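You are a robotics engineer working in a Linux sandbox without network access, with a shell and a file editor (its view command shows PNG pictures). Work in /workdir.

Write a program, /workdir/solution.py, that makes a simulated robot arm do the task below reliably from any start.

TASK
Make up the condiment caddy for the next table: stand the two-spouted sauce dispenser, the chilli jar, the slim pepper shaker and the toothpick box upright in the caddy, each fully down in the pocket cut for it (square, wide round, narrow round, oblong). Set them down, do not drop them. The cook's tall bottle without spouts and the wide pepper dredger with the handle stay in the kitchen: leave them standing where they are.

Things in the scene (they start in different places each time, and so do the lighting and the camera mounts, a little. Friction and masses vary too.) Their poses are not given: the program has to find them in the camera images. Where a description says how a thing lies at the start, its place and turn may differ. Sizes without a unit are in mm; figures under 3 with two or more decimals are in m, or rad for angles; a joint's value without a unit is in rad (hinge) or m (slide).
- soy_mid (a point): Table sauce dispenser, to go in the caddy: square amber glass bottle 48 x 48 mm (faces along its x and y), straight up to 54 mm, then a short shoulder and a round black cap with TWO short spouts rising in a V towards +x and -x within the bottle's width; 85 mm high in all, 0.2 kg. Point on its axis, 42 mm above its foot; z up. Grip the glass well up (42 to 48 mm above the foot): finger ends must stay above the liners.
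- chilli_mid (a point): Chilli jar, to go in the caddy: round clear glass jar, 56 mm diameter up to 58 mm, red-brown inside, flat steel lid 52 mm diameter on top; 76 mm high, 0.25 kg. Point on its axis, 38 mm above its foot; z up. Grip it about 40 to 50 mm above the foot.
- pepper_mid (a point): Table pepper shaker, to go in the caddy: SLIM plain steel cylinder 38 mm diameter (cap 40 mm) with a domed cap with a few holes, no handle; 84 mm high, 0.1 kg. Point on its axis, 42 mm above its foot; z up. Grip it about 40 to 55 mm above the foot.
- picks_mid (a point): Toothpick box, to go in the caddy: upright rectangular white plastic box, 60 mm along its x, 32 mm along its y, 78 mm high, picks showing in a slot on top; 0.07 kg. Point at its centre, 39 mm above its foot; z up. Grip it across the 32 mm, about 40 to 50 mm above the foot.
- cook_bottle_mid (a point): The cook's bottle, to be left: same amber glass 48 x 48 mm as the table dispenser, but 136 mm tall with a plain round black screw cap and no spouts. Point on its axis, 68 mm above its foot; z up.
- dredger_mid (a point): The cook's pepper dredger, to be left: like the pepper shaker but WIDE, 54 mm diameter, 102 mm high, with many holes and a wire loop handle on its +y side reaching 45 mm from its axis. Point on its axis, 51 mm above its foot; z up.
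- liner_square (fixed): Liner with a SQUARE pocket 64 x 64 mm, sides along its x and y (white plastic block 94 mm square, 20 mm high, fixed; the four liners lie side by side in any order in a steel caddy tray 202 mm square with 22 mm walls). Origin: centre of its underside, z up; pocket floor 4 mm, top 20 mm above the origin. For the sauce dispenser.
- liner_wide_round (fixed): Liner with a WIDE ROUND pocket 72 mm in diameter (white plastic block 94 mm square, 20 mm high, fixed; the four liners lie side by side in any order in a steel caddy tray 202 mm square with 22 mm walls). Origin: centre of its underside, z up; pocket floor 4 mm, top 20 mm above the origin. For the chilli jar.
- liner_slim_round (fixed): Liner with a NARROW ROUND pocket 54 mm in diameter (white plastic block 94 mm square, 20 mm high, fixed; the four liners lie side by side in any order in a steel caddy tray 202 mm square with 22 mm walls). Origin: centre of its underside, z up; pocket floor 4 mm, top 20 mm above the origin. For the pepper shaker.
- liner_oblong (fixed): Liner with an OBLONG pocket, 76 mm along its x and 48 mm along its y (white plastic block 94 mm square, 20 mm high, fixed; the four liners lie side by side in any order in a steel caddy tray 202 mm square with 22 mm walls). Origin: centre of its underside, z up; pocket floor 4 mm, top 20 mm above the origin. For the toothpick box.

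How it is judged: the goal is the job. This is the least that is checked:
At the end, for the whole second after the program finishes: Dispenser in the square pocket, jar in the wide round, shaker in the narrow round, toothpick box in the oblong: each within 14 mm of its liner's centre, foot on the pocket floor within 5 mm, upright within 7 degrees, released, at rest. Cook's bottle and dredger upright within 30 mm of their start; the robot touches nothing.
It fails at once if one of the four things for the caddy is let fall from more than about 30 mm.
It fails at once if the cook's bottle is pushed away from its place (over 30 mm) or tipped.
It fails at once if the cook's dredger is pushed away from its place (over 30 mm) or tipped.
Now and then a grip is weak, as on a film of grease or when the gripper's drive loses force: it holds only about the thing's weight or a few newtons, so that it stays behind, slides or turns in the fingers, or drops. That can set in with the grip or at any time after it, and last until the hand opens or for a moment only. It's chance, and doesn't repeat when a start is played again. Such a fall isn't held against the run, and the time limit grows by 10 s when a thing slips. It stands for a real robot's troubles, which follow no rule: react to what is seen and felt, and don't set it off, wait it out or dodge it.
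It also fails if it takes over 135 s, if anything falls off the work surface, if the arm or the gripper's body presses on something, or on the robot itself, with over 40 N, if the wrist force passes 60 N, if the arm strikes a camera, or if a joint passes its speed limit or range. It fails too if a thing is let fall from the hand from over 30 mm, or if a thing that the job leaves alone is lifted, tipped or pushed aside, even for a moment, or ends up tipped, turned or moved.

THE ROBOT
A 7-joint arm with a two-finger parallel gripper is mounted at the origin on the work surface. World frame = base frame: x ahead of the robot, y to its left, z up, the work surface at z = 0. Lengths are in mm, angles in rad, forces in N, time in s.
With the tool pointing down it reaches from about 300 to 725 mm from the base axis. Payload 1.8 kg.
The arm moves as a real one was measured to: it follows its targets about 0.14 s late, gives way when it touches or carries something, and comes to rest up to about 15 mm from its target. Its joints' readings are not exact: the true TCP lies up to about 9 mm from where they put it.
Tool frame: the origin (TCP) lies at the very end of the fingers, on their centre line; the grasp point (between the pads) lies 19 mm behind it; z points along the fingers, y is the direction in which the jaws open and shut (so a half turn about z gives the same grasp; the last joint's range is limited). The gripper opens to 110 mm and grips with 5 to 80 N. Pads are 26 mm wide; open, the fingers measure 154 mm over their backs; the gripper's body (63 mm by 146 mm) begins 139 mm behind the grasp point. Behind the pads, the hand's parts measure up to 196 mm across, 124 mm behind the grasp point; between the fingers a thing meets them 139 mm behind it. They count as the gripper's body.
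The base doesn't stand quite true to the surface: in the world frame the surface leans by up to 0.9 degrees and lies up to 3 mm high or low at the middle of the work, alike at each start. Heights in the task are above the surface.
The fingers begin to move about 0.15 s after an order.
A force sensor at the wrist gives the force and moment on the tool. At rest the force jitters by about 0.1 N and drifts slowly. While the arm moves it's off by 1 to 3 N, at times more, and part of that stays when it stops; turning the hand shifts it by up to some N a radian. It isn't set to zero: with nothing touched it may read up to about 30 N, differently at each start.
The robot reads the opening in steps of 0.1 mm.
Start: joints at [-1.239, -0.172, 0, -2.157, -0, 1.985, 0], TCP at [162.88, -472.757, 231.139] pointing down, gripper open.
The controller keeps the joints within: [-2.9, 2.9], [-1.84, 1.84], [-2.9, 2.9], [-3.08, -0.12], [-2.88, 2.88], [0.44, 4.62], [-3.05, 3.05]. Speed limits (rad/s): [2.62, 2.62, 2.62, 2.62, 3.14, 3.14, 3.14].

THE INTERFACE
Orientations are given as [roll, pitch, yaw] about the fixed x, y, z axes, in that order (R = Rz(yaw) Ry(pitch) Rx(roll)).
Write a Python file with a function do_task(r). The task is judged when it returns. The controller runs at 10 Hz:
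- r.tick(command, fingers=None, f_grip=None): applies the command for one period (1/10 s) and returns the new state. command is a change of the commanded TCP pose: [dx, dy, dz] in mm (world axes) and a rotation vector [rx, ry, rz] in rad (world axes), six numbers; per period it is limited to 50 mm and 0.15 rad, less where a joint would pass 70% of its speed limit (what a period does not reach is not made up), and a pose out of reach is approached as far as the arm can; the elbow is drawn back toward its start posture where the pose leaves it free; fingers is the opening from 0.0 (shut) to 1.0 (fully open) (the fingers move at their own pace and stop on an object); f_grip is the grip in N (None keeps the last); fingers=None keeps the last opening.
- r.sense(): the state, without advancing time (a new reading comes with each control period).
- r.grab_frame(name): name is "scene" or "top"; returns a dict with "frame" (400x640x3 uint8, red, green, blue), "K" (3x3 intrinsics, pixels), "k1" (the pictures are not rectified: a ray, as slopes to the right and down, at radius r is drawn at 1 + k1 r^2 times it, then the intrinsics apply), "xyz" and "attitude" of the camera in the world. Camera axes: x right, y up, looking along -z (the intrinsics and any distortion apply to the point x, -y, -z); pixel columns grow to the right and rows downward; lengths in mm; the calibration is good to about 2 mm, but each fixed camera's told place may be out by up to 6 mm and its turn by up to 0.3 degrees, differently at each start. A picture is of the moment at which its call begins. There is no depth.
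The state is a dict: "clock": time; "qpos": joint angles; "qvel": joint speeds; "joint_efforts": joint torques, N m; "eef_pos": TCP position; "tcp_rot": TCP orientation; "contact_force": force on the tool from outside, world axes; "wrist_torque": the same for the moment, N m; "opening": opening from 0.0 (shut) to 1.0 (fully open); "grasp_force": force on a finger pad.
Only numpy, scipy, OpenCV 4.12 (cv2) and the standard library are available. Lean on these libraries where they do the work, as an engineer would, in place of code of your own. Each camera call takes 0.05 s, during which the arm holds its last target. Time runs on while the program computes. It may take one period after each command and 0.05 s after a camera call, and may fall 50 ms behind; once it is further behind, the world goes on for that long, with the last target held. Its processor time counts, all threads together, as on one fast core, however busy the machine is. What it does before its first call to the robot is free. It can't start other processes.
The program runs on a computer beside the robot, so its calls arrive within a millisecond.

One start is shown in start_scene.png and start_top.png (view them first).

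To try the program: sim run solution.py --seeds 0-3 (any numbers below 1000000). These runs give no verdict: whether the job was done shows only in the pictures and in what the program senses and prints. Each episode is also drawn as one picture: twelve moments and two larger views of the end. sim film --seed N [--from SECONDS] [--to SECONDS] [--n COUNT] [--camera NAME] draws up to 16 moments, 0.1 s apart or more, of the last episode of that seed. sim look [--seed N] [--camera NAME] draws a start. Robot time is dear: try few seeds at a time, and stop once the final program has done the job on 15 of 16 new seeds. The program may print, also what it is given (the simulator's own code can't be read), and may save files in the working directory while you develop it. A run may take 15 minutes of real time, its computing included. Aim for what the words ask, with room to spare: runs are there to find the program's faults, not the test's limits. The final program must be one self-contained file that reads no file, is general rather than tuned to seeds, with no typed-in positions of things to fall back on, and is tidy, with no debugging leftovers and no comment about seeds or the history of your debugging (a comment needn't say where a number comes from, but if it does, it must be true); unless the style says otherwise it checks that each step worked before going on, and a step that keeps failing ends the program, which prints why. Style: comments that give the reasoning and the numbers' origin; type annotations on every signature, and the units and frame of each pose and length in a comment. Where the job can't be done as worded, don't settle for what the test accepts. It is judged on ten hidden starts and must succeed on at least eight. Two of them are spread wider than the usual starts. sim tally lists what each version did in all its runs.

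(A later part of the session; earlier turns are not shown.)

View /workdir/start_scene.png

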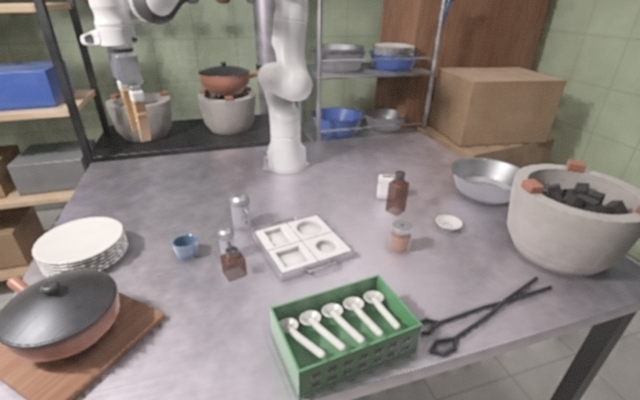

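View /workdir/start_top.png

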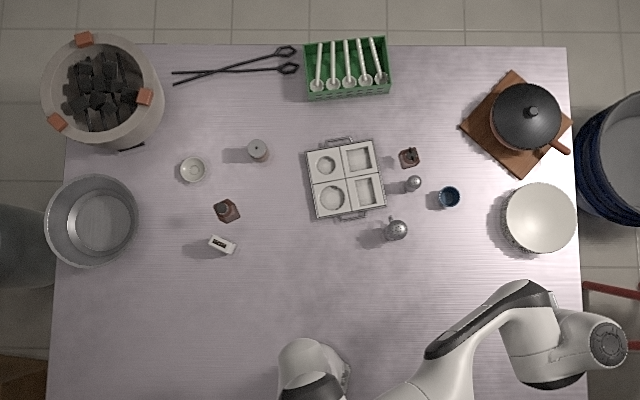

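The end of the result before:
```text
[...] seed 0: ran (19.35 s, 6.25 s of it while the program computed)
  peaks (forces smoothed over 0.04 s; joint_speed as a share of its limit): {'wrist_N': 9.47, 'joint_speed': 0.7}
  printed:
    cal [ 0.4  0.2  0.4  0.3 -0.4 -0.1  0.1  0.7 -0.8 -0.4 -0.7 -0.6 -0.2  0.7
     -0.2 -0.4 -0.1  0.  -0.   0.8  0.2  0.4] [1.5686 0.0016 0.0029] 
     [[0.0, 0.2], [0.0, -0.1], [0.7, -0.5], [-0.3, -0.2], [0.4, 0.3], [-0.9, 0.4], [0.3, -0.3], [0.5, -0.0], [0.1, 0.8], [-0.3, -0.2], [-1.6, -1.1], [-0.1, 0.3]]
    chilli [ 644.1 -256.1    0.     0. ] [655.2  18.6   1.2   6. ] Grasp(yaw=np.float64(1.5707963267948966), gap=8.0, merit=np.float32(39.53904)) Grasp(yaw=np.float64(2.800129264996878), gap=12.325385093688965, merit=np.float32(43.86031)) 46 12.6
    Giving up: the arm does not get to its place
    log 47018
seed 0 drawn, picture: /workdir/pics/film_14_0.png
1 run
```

```bash
cd /workdir; cat > show.py <<'E'
import sys,pickle,numpy as np
np.set_printoptions(linewidth=220,suppress=True,precision=1,floatmode='fixed')
log,fr=pickle.load(open(f'data/run{sys.argv[1]}.pkl','rb'))
a,b=float(sys.argv[2]),float(sys.argv[3])
for c,f,s,g,t in log:
    if a<=s['clock']<=b: print(f"{s['clock']:.1f}",g,t-g,c[:3],'F',s['contact_force'],f"op {s['opening']*110:.1f} gf {s['grasp_force']:.1f}",*([np.round(s['qpos'],2).tolist()] if len(sys.argv)>4 else []))
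E
python3 show.py 47018 5 20 q | cut -c1-190
```

View /workdir/pics/film_14_0.png

```text
6.3 [ 162.9 -472.7  231.3] [0.0 0.0 0.0] [ 2.7  1.2 -0.3] F [ 2.5  4.4 -7.7] op 110.0 gf 0.0 [-1.24, -0.17, 0.0, -2.16, -0.0, 1.99, -0.0]
6.4 [ 165.6 -471.4  231.0] [-2.7 -1.2  0.3] [ 8.3  3.7 -0.8] F [ 1.8  4.1 -7.5] op 100.9 gf 0.0 [-1.24, -0.17, 0.0, -2.16, 0.0, 1.99, -0.0]
6.5 [ 173.7 -467.8  230.2] [-10.5  -4.6   0.9] [14.5  6.5 -1.4] F [ 0.6  3.8 -7.3] op 64.7 gf 0.0 [-1.24, -0.17, 0.0, -2.16, 0.02, 1.99, 0.0]
6.6 [ 187.2 -461.7  228.9] [-19.0  -9.1   1.2] [20.9  9.5 -1.9] F [ 0.0  2.4 -7.9] op 23.6 gf 0.0 [-1.23, -0.17, 0.01, -2.17, 0.05, 2.01, 0.01]
6.7 [ 206.2 -453.2  227.0] [-24.9 -15.2   0.4] [26.7 12.8 -2.2] F [ 3.6  3.0 -7.8] op 2.9 gf 0.0 [-1.22, -0.18, 0.01, -2.2, 0.1, 2.04, 0.04]
6.8 [ 230.6 -442.2  224.7] [-28.5 -21.0  -0.8] [32.1 16.1 -2.4] F [ 1.7  2.8 -8.2] op 0.5 gf 0.0 [-1.21, -0.2, 0.02, -2.24, 0.16, 2.09, 0.07]
6.9 [ 260.3 -428.8  221.7] [-30.4 -25.4  -1.1] [34.4 17.8 -2.6] F [ 2.7  3.3 -4.7] op 0.5 gf 0.0 [-1.18, -0.23, 0.04, -2.29, 0.25, 2.16, 0.11]
7.0 [ 292.8 -414.2  218.6] [-29.1 -26.9  -0.2] [33.8 17.9 -2.7] F [ 2.5  3.6 -6.7] op 0.5 gf 0.0 [-1.14, -0.27, 0.05, -2.37, 0.34, 2.25, 0.15]
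7.1 [ 325.3 -399.6  215.4] [-24.5 -24.8   1.5] [32.8 17.5 -3.0] F [ 2.0  3.6 -5.9] op 0.5 gf 0.0 [-1.09, -0.31, 0.07, -2.45, 0.45, 2.36, 0.19]
7.2 [ 357.8 -385.0  212.2] [-19.7 -20.1   3.2] [31.9 16.6 -3.4] F [ 3.0  6.7 -3.9] op 0.5 gf 0.0 [-1.03, -0.35, 0.1, -2.53, 0.58, 2.48, 0.22]
7.3 [ 390.3 -370.4  209.0] [-16.5 -14.6   4.5] [31.3 15.5 -3.6] F [ 1.7  5.7 -7.8] op 0.5 gf 0.0 [-0.95, -0.37, 0.12, -2.6, 0.72, 2.62, 0.23]
7.4 [ 422.8 -355.8  205.9] [-16.0  -9.5   5.5] [31.1 14.5 -3.8] F [ 4.6  4.9 -7.8] op 0.5 gf 0.0 [-0.84, -0.37, 0.13, -2.66, 0.9, 2.77, 0.22]
7.5 [ 455.3 -341.2  202.7] [-19.2  -5.3   6.8] [31.8 13.6 -4.1] F [ 2.4  7.3 -8.1] op 0.5 gf 0.0 [-0.73, -0.37, 0.13, -2.69, 1.11, 2.89, 0.16]
7.6 [ 487.8 -326.6  199.5] [-29.2  -1.4  10.4] [31.1 11.6 -4.5] F [ 4.0  6.4 -8.3] op 0.5 gf 0.0 [-0.64, -0.35, 0.11, -2.68, 1.33, 2.97, 0.03]
7.7 [ 517.6 -313.2  196.6] [-44.2  -1.2  14.3] [29.0  9.3 -4.8] F [ 1.8  5.5 -8.5] op 0.5 gf 0.0 [-0.58, -0.33, 0.1, -2.66, 1.55, 3.02, -0.13]
7.8 [ 542.0 -302.2  194.2] [-60.3  -5.7  16.2] [27.6  8.1 -4.8] F [ 1.7  5.1 -7.1] op 0.5 gf 0.0 [-0.57, -0.31, 0.1, -2.62, 1.77, 3.03, -0.32]
7.9 [ 560.9 -293.7  192.4] [-71.4 -13.4  17.9] [21.7  7.6 -4.6] F [ 2.2  3.8 -6.3] op 0.5 gf 0.0 [-0.57, -0.27, 0.11, -2.58, 1.99, 3.04, -0.52]
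8.0 [ 574.5 -287.6  191.1] [-74.5 -19.6  19.0] [ 8.1  6.7 -4.4] F [ 2.8  4.1 -6.7] op 0.5 gf 0.0 [-0.6, -0.23, 0.14, -2.53, 2.2, 3.04, -0.71]
8.1 [ 582.6 -283.9  190.3] [-68.9 -20.2  17.8] [ 2.7  4.7 -3.7] F [ 2.9  5.8 -7.3] op 0.5 gf 0.0 [-0.64, -0.2, 0.2, -2.49, 2.37, 3.04, -0.86]
8.2 [ 585.3 -282.7  190.0] [-59.7 -16.1  12.9] [0.0 0.0 0.0] F [ 2.6  5.0 -7.5] op 0.5 gf 0.0 [-0.69, -0.17, 0.25, -2.47, 2.47, 3.04, -0.94]
8.3 [ 585.3 -282.7  190.0] [-52.8 -11.7   5.9] [0.0 0.0 0.0] F [ 3.4  4.7 -7.8] op 0.5 gf 0.0 [-0.71, -0.15, 0.28, -2.46, 2.49, 3.04, -0.96]
8.4 [ 585.3 -282.7  190.0] [-50.3 -10.5   1.2] [0.0 0.0 0.0] F [ 2.8  3.7 -7.5] op 0.5 gf 0.0 [-0.73, -0.15, 0.3, -2.45, 2.49, 3.04, -0.96]
8.5 [ 585.3 -282.7  190.0] [-49.9 -11.4   0.1] [0.0 0.0 0.0] F [ 2.6  4.1 -7.2] op 0.5 gf 0.0 [-0.75, -0.15, 0.31, -2.45, 2.49, 3.04, -0.96]
8.8 [ 585.3 -282.7  190.0] [-50.0 -12.8   0.6] [ 0.7  5.5 -0.1] F [ 2.6  4.0 -7.5] op 0.5 gf 0.0 [-0.77, -0.15, 0.33, -2.45, 2.49, 3.04, -0.96]
8.9 [ 586.0 -279.8  190.0] [-50.5 -16.5   0.9] [ 2.0 11.7 -0.2] F [ 1.3  3.6 -6.9] op 0.5 gf 0.0 [-0.78, -0.15, 0.34, -2.45, 2.49, 3.04, -0.96]
9.0 [ 588.0 -270.9  190.0] [-51.2 -22.6   0.5] [ 3.4 17.8 -0.1] F [ 2.3  2.4 -5.3] op 0.5 gf 0.0 [-0.78, -0.15, 0.36, -2.45, 2.5, 3.04, -0.96]
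9.1 [ 591.4 -256.2  190.0] [-50.8 -29.9  -0.1] [ 4.7 20.6  0.0] F [ 3.3  3.0 -6.2] op 0.5 gf 0.0 [-0.78, -0.15, 0.39, -2.45, 2.5, 3.04, -0.96]
9.2 [ 596.1 -235.6  190.0] [-49.3 -37.3  -1.2] [ 6.1 26.5  0.2] F [ 2.6  3.9 -8.0] op 0.5 gf 0.0 [-0.78, -0.15, 0.42, -2.46, 2.5, 3.04, -0.95]
9.3 [ 602.1 -209.1  190.0] [-48.5 -46.1  -3.1] [ 7.4 32.4  0.6] F [ 3.7  2.9 -8.4] op 0.5 gf 0.0 [-0.78, -0.16, 0.46, -2.47, 2.5, 3.03, -0.94]
9.4 [ 609.6 -176.7  190.0] [-48.8 -56.4  -4.5] [ 8.1 35.3  0.9] F [ 2.9  4.6 -5.8] op 0.5 gf 0.0 [-0.77, -0.17, 0.5, -2.48, 2.5, 3.03, -0.92]
9.5 [ 617.6 -141.4  190.0] [-49.1 -63.4  -4.7] [ 8.1 35.3  0.9] F [ 3.4  4.0 -8.4] op 0.5 gf 0.0 [-0.75, -0.19, 0.54, -2.49, 2.49, 3.02, -0.89]
9.6 [ 625.7 -106.0  190.0] [-48.9 -64.4  -3.7] [ 7.4 32.4  0.7] F [ 5.4  3.1 -6.3] op 0.5 gf 0.0 [-0.72, -0.2, 0.58, -2.5, 2.47, 3.02, -0.86]
9.7 [633.1 -73.6 190.0] [-48.2 -59.5  -1.5] [ 6.1 26.5  0.3] F [ 2.8  4.8 -7.5] op 0.5 gf 0.0 [-0.7, -0.22, 0.62, -2.5, 2.46, 3.02, -0.82]
9.8 [639.2 -47.1 190.0] [-47.2 -50.0   1.0] [ 4.7 20.6 -0.2] F [ 2.8  6.0 -6.5] op 0.5 gf 0.0 [-0.68, -0.22, 0.66, -2.5, 2.45, 3.02, -0.8]
9.9 [643.9 -26.5 190.0] [-46.7 -39.8   2.8] [ 3.4 14.7 -0.6] F [ 1.7  6.5 -8.1] op 0.5 gf 0.0 [-0.68, -0.23, 0.7, -2.5, 2.44, 3.01, -0.78]
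10.0 [647.3 -11.8 190.0] [-46.9 -31.0   3.0] [ 2.0  8.8 -0.6] F [ 3.3  7.0 -8.5] op 0.5 gf 0.0 [-0.68, -0.23, 0.73, -2.5, 2.43, 3.01, -0.77]
10.1 [649.3  -2.9 190.0] [-47.1 -23.1   2.1] [ 0.7  2.9 -0.4] F [ 3.1  5.5 -8.8] op 0.5 gf 0.0 [-0.68, -0.23, 0.74, -2.5, 2.42, 3.0, -0.76]
10.2 [650.0   0.0 190.0] [-46.6 -15.1   1.5] [0.0 0.0 0.0] F [ 1.6  5.5 -7.2] op 0.5 gf 0.0 [-0.68, -0.23, 0.75, -2.5, 2.42, 3.0, -0.74]
10.3 [650.0   0.0 190.0] [-45.9  -9.1   1.3] [0.0 0.0 0.0] F [ 2.7  4.6 -7.5] op 0.5 gf 0.0 [-0.68, -0.23, 0.76, -2.5, 2.41, 3.0, -0.73]
10.4 [650.0   0.0 190.0] [-45.5  -6.9   1.0] [0.0 0.0 0.0] F [ 2.7  4.5 -7.2] op 0.5 gf 0.0 [-0.69, -0.23, 0.77, -2.5, 2.4, 2.99, -0.73]
10.5 [650.0   0.0 190.0] [-45.0  -7.1   0.6] [0.0 0.0 0.0] F [ 2.7  4.4 -7.1] op 0.5 gf 0.0 [-0.7, -0.23, 0.78, -2.5, 2.4, 2.99, -0.72]
10.9 [650.0   0.0 190.0] [-44.6  -8.0   0.3] [-0.7  2.9 -0.1] F [ 2.5  4.1 -7.3] op 0.5 gf 0.0 [-0.72, -0.23, 0.8, -2.5, 2.39, 2.99, -0.71]
11.0 [649.3   2.9 190.0] [-43.4 -11.1  -0.7] [-2.0  8.8  0.1] F [ 2.9  3.6 -7.0] op 0.5 gf 0.0 [-0.72, -0.23, 0.8, -2.5, 2.38, 2.98, -0.7]
11.1 [647.3  11.8 190.0] [-40.7 -17.8  -0.3] [-3.4 14.7  0.1] F [ 1.6  3.8 -6.8] op 0.5 gf 0.0 [-0.72, -0.23, 0.81, -2.5, 2.37, 2.98, -0.68]
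11.2 [643.9  26.5 190.0] [-36.9 -26.6   0.1] [-4.7 20.6 -0.0] F [ 2.6  4.3 -7.2] op 0.5 gf 0.0 [-0.72, -0.24, 0.83, -2.51, 2.36, 2.96, -0.66]
11.3 [639.2  47.1 190.0] [-32.8 -36.9   0.1] [-6.1 26.5 -0.0] F [ 2.4  3.3 -7.6] op 0.5 gf 0.0 [-0.72, -0.26, 0.85, -2.52, 2.34, 2.95, -0.64]
11.4 [633.1  73.6 190.0] [-29.1 -47.1  -0.2] [-7.4 32.4  0.0] F [ 2.7  1.6 -9.9] op 0.5 gf 0.0 [-0.69, -0.27, 0.86, -2.54, 2.33, 2.94, -0.61]
11.5 [625.7 106.0 190.0] [-26.2 -55.2  -0.5] [-8.1 35.3  0.1] F [ 2.6  1.8 -9.6] op 0.5 gf 0.0 [-0.66, -0.3, 0.89, -2.55, 2.32, 2.93, -0.58]
11.6 [617.6 141.4 190.0] [-24.7 -58.9  -0.4] [-8.1 35.3  0.1] F [ 2.8  2.6 -4.1] op 0.5 gf 0.0 [-0.62, -0.32, 0.91, -2.56, 2.32, 2.92, -0.55]
11.7 [609.6 176.7 190.0] [-25.0 -57.9   0.5] [-7.4 32.4 -0.1] F [ 3.5  1.3 -6.8] op 0.5 gf 0.0 [-0.58, -0.34, 0.95, -2.57, 2.31, 2.91, -0.52]
11.8 [602.1 209.1 190.0] [-27.0 -53.0   1.9] [-6.1 26.5 -0.4] F [ 1.3  4.0 -6.3] op 0.5 gf 0.0 [-0.55, -0.36, 0.98, -2.57, 2.31, 2.91, -0.5]
11.9 [596.1 235.6 190.0] [-30.4 -44.9   3.3] [-4.7 20.6 -0.7] F [ 3.7  4.7 -7.3] op 0.5 gf 0.0 [-0.53, -0.37, 1.02, -2.57, 2.31, 2.9, -0.48]
12.0 [591.4 256.2 190.0] [-34.9 -37.0   3.1] [-3.4 14.7 -0.6] F [ 1.5  5.0 -7.8] op 0.5 gf 0.0 [-0.53, -0.38, 1.05, -2.57, 2.31, 2.89, -0.47]
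12.1 [588.0 270.9 190.0] [-39.3 -30.2   1.6] [-2.0  8.8 -0.3] F [ 2.6  4.8 -7.9] op 0.5 gf 0.0 [-0.53, -0.39, 1.08, -2.57, 2.31, 2.87, -0.46]
12.2 [586.0 279.8 190.0] [-43.1 -24.0  -0.4] [-0.7  2.9  0.1] F [ 2.0  5.7 -7.7] op 0.5 gf 0.0 [-0.53, -0.39, 1.09, -2.57, 2.31, 2.87, -0.46]
12.3 [585.3 282.7 190.0] [-46.4 -16.7  -1.8] [0.0 0.0 0.0] F [ 2.0  5.3 -7.2] op 0.5 gf 0.0 [-0.53, -0.39, 1.1, -2.57, 2.31, 2.86, -0.45]
12.4 [585.3 282.7 190.0] [-48.4 -11.0  -2.1] [0.0 0.0 0.0] F [ 1.5  5.1 -7.0] op 0.5 gf 0.0 [-0.53, -0.39, 1.1, -2.57, 2.31, 2.85, -0.45]
12.5 [585.3 282.7 190.0] [-48.8  -8.9  -1.7] [0.0 0.0 0.0] F [ 2.1  4.8 -7.2] op 0.5 gf 0.0 [-0.53, -0.4, 1.11, -2.57, 2.3, 2.85, -0.44]
12.6 [585.3 282.7 190.0] [-48.3  -8.5  -1.1] [0.0 0.0 0.0] F [ 1.9  4.6 -7.0] op 0.5 gf 0.0 [-0.54, -0.4, 1.11, -2.57, 2.3, 2.85, -0.43]
13.3 [585.3 282.7 190.0] [-47.8  -9.9  -2.1] [ 0.3 -3.0  0.3] F [ 2.1  4.6 -7.1] op 0.5 gf 0.0 [-0.55, -0.41, 1.12, -2.57, 2.29, 2.84, -0.42]
13.4 [585.6 279.7 189.9] [-47.0  -7.0  -0.6] [ 1.0 -9.0 -0.1] F [ 1.3  6.0 -6.8] op 9.5 gf 0.0 [-0.55, -0.41, 1.12, -2.57, 2.27, 2.84, -0.4]
13.6 [586.6 270.8 189.7] [-47.7   0.8  -0.5] [  1.6 -15.0  -0.2] F [ 1.1  6.9 -7.6] op 45.7 gf 0.0 [-0.55, -0.41, 1.11, -2.57, 2.22, 2.84, -0.35]
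13.7 [588.2 255.8 189.3] [-47.4   9.4   0.3] [  2.3 -21.0  -0.5] F [ 0.9  5.8 -8.3] op 68.6 gf 0.0 [-0.55, -0.41, 1.08, -2.58, 2.12, 2.84, -0.28]
13.8 [590.5 234.8 188.8] [-45.3  14.9   2.5] [  2.9 -27.0  -1.1] F [ 1.3  6.1 -7.0] op 71.6 gf 0.0 [-0.53, -0.41, 1.01, -2.59, 1.99, 2.84, -0.18]
13.8 [593.5 207.9 188.1] [-43.5  19.1   6.2] [  3.6 -33.0  -2.0] F [ 0.6  5.2 -6.5] op 71.9 gf 0.0 [-0.51, -0.41, 0.93, -2.61, 1.81, 2.83, -0.04]
13.9 [597.1 175.0 187.2] [-43.1  25.2   9.9] [  3.9 -36.4  -2.8] F [ 0.2  4.2 -6.1] op 71.9 gf 0.0 [-0.5, -0.41, 0.85, -2.62, 1.6, 2.79, 0.12]
14.1 [601.0 139.0 186.3] [-44.1  31.5  11.2] [  3.9 -37.2  -3.0] F [ 1.9  6.6 -6.2] op 71.9 gf 0.0 [-0.51, -0.41, 0.77, -2.62, 1.39, 2.75, 0.27]
14.2 [604.9 103.1 185.4] [-47.2  35.7  10.4] [  3.9 -38.0  -2.9] F [ 1.6  7.6 -7.3] op 71.9 gf 0.0 [-0.54, -0.4, 0.71, -2.62, 1.2, 2.69, 0.39]
14.2 [608.8  67.2 184.4] [-53.1  35.9   5.9] [  3.9 -38.1  -2.0] F [ 2.4  4.0 -8.2] op 71.9 gf 0.0 [-0.6, -0.37, 0.67, -2.59, 1.02, 2.64, 0.5]
14.3 [612.7  31.3 183.5] [-58.9  33.9   1.2] [  3.9 -37.7  -1.0] F [ 2.2  4.8 -7.7] op 71.9 gf 0.0 [-0.66, -0.34, 0.64, -2.55, 0.85, 2.58, 0.6]
14.4 [616.7  -4.6 182.6] [-62.9  31.7  -1.1] [  3.9 -37.2  -0.6] F [ 2.0  5.4 -8.6] op 71.9 gf 0.0 [-0.71, -0.29, 0.61, -2.49, 0.69, 2.52, 0.69]
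14.6 [620.6 -40.6 181.6] [-65.1  30.6  -1.2] [  3.9 -37.0  -0.6] F [ 3.6  5.0 -7.8] op 71.9 gf 0.0 [-0.76, -0.22, 0.58, -2.41, 0.53, 2.46, 0.79]
14.7 [624.5 -76.5 180.7] [-66.1  30.4  -0.1] [  3.9 -37.0  -0.8] F [ 1.5  3.9 -6.4] op 71.9 gf 0.0 [-0.79, -0.15, 0.56, -2.31, 0.39, 2.39, 0.87]
14.8 [ 628.4 -112.4  179.8] [-66.6  30.9   1.5] [  3.9 -37.1  -1.1] F [ 2.2  4.3 -6.8] op 71.9 gf 0.0 [-0.8, -0.06, 0.52, -2.21, 0.26, 2.31, 0.95]
14.8 [ 632.4 -148.3  178.8] [-66.7  31.5   3.0] [  3.6 -34.2  -1.3] F [ 1.3  5.3 -8.5] op 71.9 gf 0.0 [-0.81, 0.03, 0.49, -2.09, 0.15, 2.23, 1.02]
14.9 [ 636.0 -181.3  178.0] [-66.4  28.8   4.0] [  2.9 -28.1  -1.4] F [ 1.9  3.4 -7.5] op 71.9 gf 0.0 [-0.81, 0.13, 0.46, -1.96, 0.06, 2.14, 1.07]
15.1 [ 638.9 -208.2  177.3] [-65.5  20.2   4.0] [  2.3 -21.2  -1.2] F [ 1.9  2.5 -6.0] op 72.1 gf 0.0 [-0.79, 0.22, 0.42, -1.84, -0.01, 2.06, 1.1]
15.2 [ 641.2 -229.2  176.8] [-64.1   8.5   2.1] [  1.6 -13.7  -0.7] F [ 1.6  4.5 -7.5] op 72.1 gf 0.0 [-0.77, 0.3, 0.39, -1.73, -0.06, 1.99, 1.12]
15.2 [ 642.8 -244.1  176.4] [-61.9  -2.6  -1.8] [ 1.0 -6.4  0.2] F [ 3.2  3.7 -8.1] op 72.1 gf 0.0 [-0.75, 0.36, 0.36, -1.64, -0.09, 1.94, 1.14]
15.3 [ 643.8 -253.1  176.1] [-58.9 -11.0  -6.6] [0.3 0.5 1.3] F [ 3.3  2.5 -8.8] op 72.1 gf 0.0 [-0.72, 0.41, 0.33, -1.58, -0.11, 1.91, 1.16]
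15.4 [ 644.1 -256.1  176.1] [-54.8 -16.4 -10.7] [ 0.0  3.7 -1.3] F [ 3.6  4.1 -7.4] op 72.1 gf 0.0 [-0.7, 0.43, 0.32, -1.55, -0.12, 1.9, 1.17]
15.6 [ 644.1 -256.1  172.7] [-50.2 -17.3  -9.3] [ 0.0  3.5 -7.9] F [ 2.2  3.6 -7.9] op 72.1 gf 0.0 [-0.67, 0.43, 0.3, -1.54, -0.13, 1.89, 1.18]
15.7 [ 644.1 -256.1  162.4] [-47.1 -13.4   0.2] [  0.0   0.6 -15.6] F [ 3.6  3.8 -7.0] op 72.1 gf 0.0 [-0.65, 0.43, 0.29, -1.54, -0.13, 1.9, 1.19]
15.8 [ 644.1 -256.1  145.4] [-45.4  -8.4  15.6] [  0.0   0.0 -24.5] F [ 4.1  4.5 -5.7] op 72.1 gf 0.0 [-0.63, 0.44, 0.28, -1.56, -0.13, 1.92, 1.2]
15.8 [ 644.1 -256.1  121.7] [-43.8  -5.9  32.2] [  0.0  -0.0 -20.1] F [ 3.5  5.1 -6.7] op 72.1 gf 0.0 [-0.62, 0.44, 0.26, -1.59, -0.14, 1.96, 1.21]
15.9 [ 644.1 -256.1  104.7] [-43.0  -5.8  32.7] [  0.0   0.0 -14.4] F [ 3.0  5.3 -8.2] op 72.1 gf 0.0 [-0.61, 0.46, 0.24, -1.62, -0.14, 2.01, 1.21]
16.1 [ 644.1 -256.1   94.5] [-44.0  -6.3  20.3] [ 0.0  0.0 -5.6] F [ 3.0  3.3 -8.9] op 72.1 gf 0.0 [-0.6, 0.48, 0.23, -1.64, -0.14, 2.05, 1.21]
16.1 [ 644.1 -256.1   91.1] [-45.7  -6.6   2.1] [0.0 0.0 0.1] F [  3.3   4.5 -10.1] op 72.1 gf 0.0 [-0.59, 0.5, 0.22, -1.65, -0.14, 2.07, 1.21]
16.2 [ 644.1 -256.1   91.1] [-47.1  -6.9 -12.2] [0.0 0.0 3.7] F [ 3.2  3.9 -7.0] op 71.9 gf 0.0 [-0.58, 0.5, 0.21, -1.65, -0.14, 2.07, 1.21]
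16.4 [ 644.1 -256.1   91.1] [-45.7  -7.8 -12.0] [0.0 0.0 3.6] F [ 2.5  4.4 -7.6] op 72.1 gf 0.0 [-0.57, 0.5, 0.2, -1.65, -0.14, 2.07, 1.21]
16.4 [ 644.1 -256.1   91.1] [-45.2  -8.4 -10.3] [0.0 0.0 3.1] F [ 2.2  4.5 -8.0] op 72.1 gf 0.0 [-0.56, 0.5, 0.19, -1.65, -0.14, 2.07, 1.21]
16.6 [ 644.1 -256.1   91.1] [-45.2  -8.9  -9.7] [0.0 0.0 2.9] F [ 2.4  4.9 -8.1] op 72.1 gf 0.0 [-0.55, 0.49, 0.18, -1.65, -0.14, 2.07, 1.21]
16.6 [ 644.1 -256.1   91.1] [-45.2  -9.8  -8.7] [0.0 0.0 2.6] F [ 2.6  4.6 -7.9] op 72.1 gf 0.0 [-0.55, 0.49, 0.18, -1.65, -0.14, 2.07, 1.21]
16.8 [ 644.1 -256.1   91.1] [-45.0 -11.3  -6.7] [0.0 0.0 2.0] F [ 2.4  4.8 -7.7] op 72.1 gf 0.0 [-0.54, 0.49, 0.17, -1.65, -0.14, 2.07, 1.21]
16.9 [ 644.1 -256.1   91.1] [-45.1 -12.9  -4.1] [0.0 0.0 1.2] F [ 2.9  4.4 -7.5] op 72.1 gf 0.0 [-0.54, 0.48, 0.16, -1.64, -0.14, 2.06, 1.21]
16.9 [ 644.1 -256.1   91.1] [-45.5 -13.8  -1.4] [0.0 0.0 0.4] F [ 2.8  4.1 -7.8] op 72.1 gf 0.0 [-0.54, 0.48, 0.16, -1.64, -0.13, 2.06, 1.21]
17.1 [ 644.1 -256.1   91.1] [-45.7 -14.0   0.6] [ 0.0  0.0 -0.2] F [ 2.9  4.2 -7.5] op 72.1 gf 0.0 [-0.53, 0.48, 0.15, -1.64, -0.12, 2.05, 1.21]
17.1 [ 644.1 -256.1   91.1] [-45.9 -14.2   1.8] [ 0.0  0.0 -0.5] F [ 2.4  4.6 -7.5] op 72.1 gf 0.0 [-0.53, 0.48, 0.15, -1.63, -0.12, 2.05, 1.21]
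17.2 [ 644.1 -256.1   91.1] [-46.2 -14.2   2.2] [ 0.0  0.0 -0.7] F [ 2.3  4.5 -7.7] op 72.1 gf 0.0 [-0.53, 0.48, 0.14, -1.63, -0.11, 2.05, 1.2]
17.4 [ 644.1 -256.1   91.1] [-46.7 -14.2   2.2] [ 0.0  0.0 -0.7] F [ 2.7  4.4 -8.1] op 72.1 gf 0.0 [-0.52, 0.48, 0.14, -1.63, -0.1, 2.05, 1.2]
17.4 [ 644.1 -256.1   91.1] [-47.1 -14.3   2.0] [ 0.0  0.0 -0.6] F [ 2.6  4.4 -7.9] op 72.1 gf 0.0 [-0.52, 0.48, 0.13, -1.63, -0.1, 2.05, 1.2]
17.6 [ 644.1 -256.1   91.1] [-47.3 -14.3   1.8] [ 0.0  0.0 -0.5] F [ 2.8  4.5 -8.1] op 72.1 gf 0.0 [-0.52, 0.48, 0.12, -1.63, -0.1, 2.05, 1.2]
17.6 [ 644.1 -256.1   91.1] [-47.4 -14.3   1.6] [ 0.0  0.0 -0.5] F [ 2.6  4.4 -8.3] op 72.1 gf 0.0 [-0.51, 0.48, 0.12, -1.63, -0.09, 2.05, 1.19]
17.8 [ 644.1 -256.1   91.1] [-47.5 -14.1   1.4] [ 0.0  0.0 -0.4] F [ 2.6  4.4 -8.0] op 72.1 gf 0.0 [-0.51, 0.48, 0.11, -1.63, -0.09, 2.05, 1.19]
17.9 [ 644.1 -256.1   91.1] [-47.5 -14.0   1.3] [ 0.0  0.0 -0.4] F [ 2.6  4.7 -8.2] op 72.1 gf 0.0 [-0.5, 0.48, 0.11, -1.63, -0.09, 2.05, 1.19]
17.9 [ 644.1 -256.1   91.1] [-47.6 -13.9   1.1] [ 0.0  0.0 -0.3] F [ 2.6  4.7 -7.8] op 72.1 gf 0.0 [-0.5, 0.48, 0.11, -1.63, -0.09, 2.05, 1.19]
18.1 [ 644.1 -256.1   91.1] [-47.6 -13.9   1.0] [ 0.0  0.0 -0.3] F [ 2.7  4.4 -7.8] op 72.1 gf 0.0 [-0.5, 0.48, 0.1, -1.63, -0.08, 2.05, 1.19]
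```

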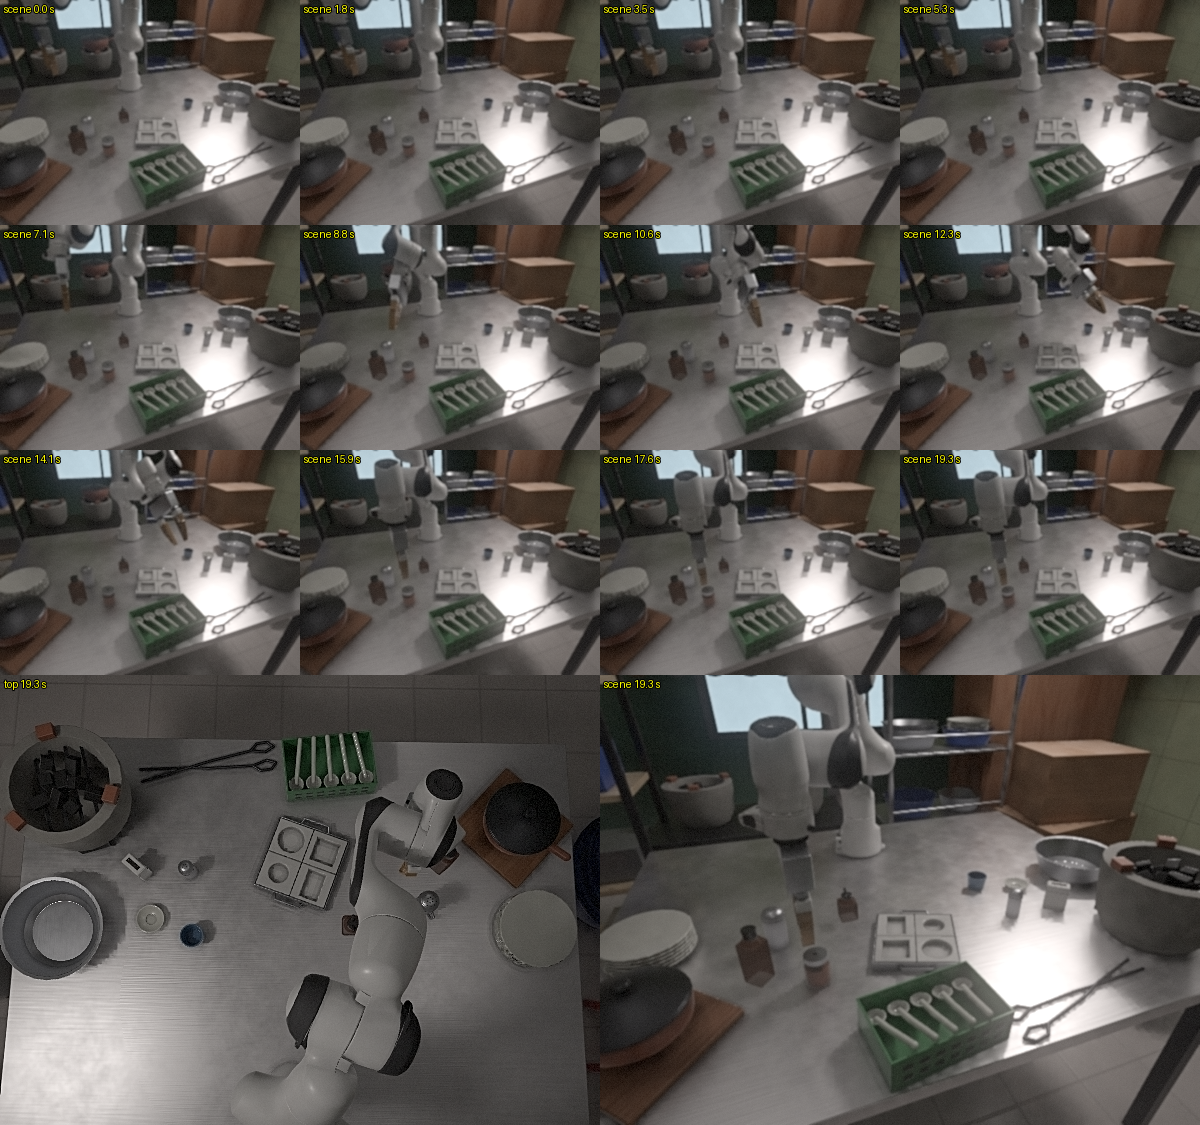

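```bash
cd /workdir; python3 - <<'E'
s=open('p3.py').read()
s=s.replace('''        self.lead = np.zeros(6)  # how far the command has been pushed past the goal, mm and rad
''','')
s=s.replace('''        limit = np.repeat([30.0, 0.06], 3)  # twice the arm's give: a blocked arm must not wind up
        lead = np.clip(self.lead + gain * error, -limit, limit)
        command = np.r_[goal - self.goal, (goal_turn * self.goal_turn.inv()).as_rotvec()] + lead - self.lead
''','''        command = np.r_[goal - self.goal, (goal_turn * self.goal_turn.inv()).as_rotvec()] + gain * error
''').replace("self.goal, self.goal_turn, self.lead = goal, goal_turn, lead","self.goal, self.goal_turn = goal, goal_turn")
s=s.replace("        self.move_goal = None\n","")
s=s.replace("ramp = min(0.6, max(np.sqrt(length / 700), np.sqrt(angle / 3), TICK))  # about 700 mm/s^2, 3 rad/s^2","ramp = min(0.7, max(np.sqrt(length / 300), np.sqrt(angle / 2), TICK))")
a=s.index("        for bearing in (-0.45");b=s.index("            arm.hold(4)")
s=s[:a]+'''        # Leaning sideways brings the tips out from under the arm for the top camera.
        for bearing, lean in ((-0.45, 0.8), (0.0, 0.8), (0.35, -0.8)):
            arm.move(turn(bearing) @ [540.0, 0, SAFE_HEIGHT + 15],
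                     Rotation.from_euler("xz", [lean, bearing]) * pointing_down(0))
'''+s[b:]
s=s.replace('''        arm.move(point(start[:2], start[3] + SHAPES[name].size[2] + 14))''','''        arm.settle(12)
        arm.move(point(start[:2], start[3] + SHAPES[name].size[2] + 14))''')
s=s.replace("if np.linalg.norm(self.goal - self.tcp) > 6:","if np.linalg.norm(self.goal - self.tcp) > tolerance + 4:")
open('p3.py','w').write(s)
E
cat p1.py p2.py p3.py wrap.py > dev.py; sim run dev.py --seeds 0
```

```text
seed 0: ran (85.11 s, 6.41 s of it while the program computed)
  peaks (forces smoothed over 0.04 s; joint_speed as a share of its limit): {'wrist_N': 9.15, 'joint_speed': 0.59}
  printed:
    cal [-0.1 -0.1  0.5 -0.   0.   0.   0.   0.2 -0.8 -0.3 -0.5  0.1 -0.4  0.1
     -0.5 -1.2 -0.7 -1.3 -0.   0.3  0.   0.5] [6.232e-01 3.000e-04 4.000e-03] 
     [[-0.0, 0.2], [0.2, -0.1], [0.9, -0.5], [-0.4, -0.2], [0.2, 0.3], [-0.5, 0.4], [0.2, -0.0], [5.0, 0.2], [0.2, -0.1], [-0.1, -0.4], [-0.6, 0.1], [-0.1, 0.2]]
    chilli [ 641.4 -258.4    0.     0. ] [652.2  16.6   1.2   6. ] Grasp(yaw=np.float64(1.832595714594046), gap=8.0, merit=np.float32(38.97106)) Grasp(yaw=np.float64(2.800129264996878), gap=13.0, merit=np.float32(44.53177)) 46 13.3
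     held 53.2 [-0.6  0.4 -0.2]
     touched True 0.0 [ 3.8  0.2 -0. ]
    soy [ 422.4 -144.7    0.     0. ] [620.1 -73.8   1.2   6. ] Grasp(yaw=np.float64(1.5707963267948966), gap=9.353315353393555, merit=np.float32(41.48265)) Grasp(yaw=np.float64(1.2293329382019813), gap=8.0, merit=np.float32(34.0)) 46 29.6
     held 46.1 [ 1.  -0.3  1.1]
     touched True 5.0 [ 2.7 -0.2 -0. ]
    picks [568.5 422.2   0.9   0. ] [529.6 -41.7   2.8   6. ] Grasp(yaw=np.float64(0.8736334575150954), gap=8.0, merit=np.float32(34.0)) Grasp(yaw=np.float64(2.800129264996878), gap=8.0, merit=np.float32(38.50108)) 106 45.9
     held 30.5 [0.3 0.2 0.2]
     touched True 0.6 [-0.5 -0.6 -0. ]
    pepper [561.2 287.9   0.    0. ] [561.8  48.8   2.8   6. ] Grasp(yaw=np.float64(1.832595714594046), gap=8.0, merit=np.float32(40.127354)) Grasp(yaw=np.float64(5.156323755189223), gap=13.0, merit=np.float64(40.34641623452698)) 46 64.7
     held 35.1 [-0.5 -0.4 -0. ]
     touched True 1.0 [ 4.   0.2 -0. ]
    end soy [ 1.6  -0.4  -0.04  0.  ] 1.75
    end chilli [3.4 1.  0.  0. ] 1.0
    end pepper [-6.2  4.4  0.   0. ] 1.19
    end picks [-2.6 -1.   0.   0. ] 2.02
    log 47018
seed 0 drawn, picture: /workdir/pics/film_15_0.png
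1 run
```

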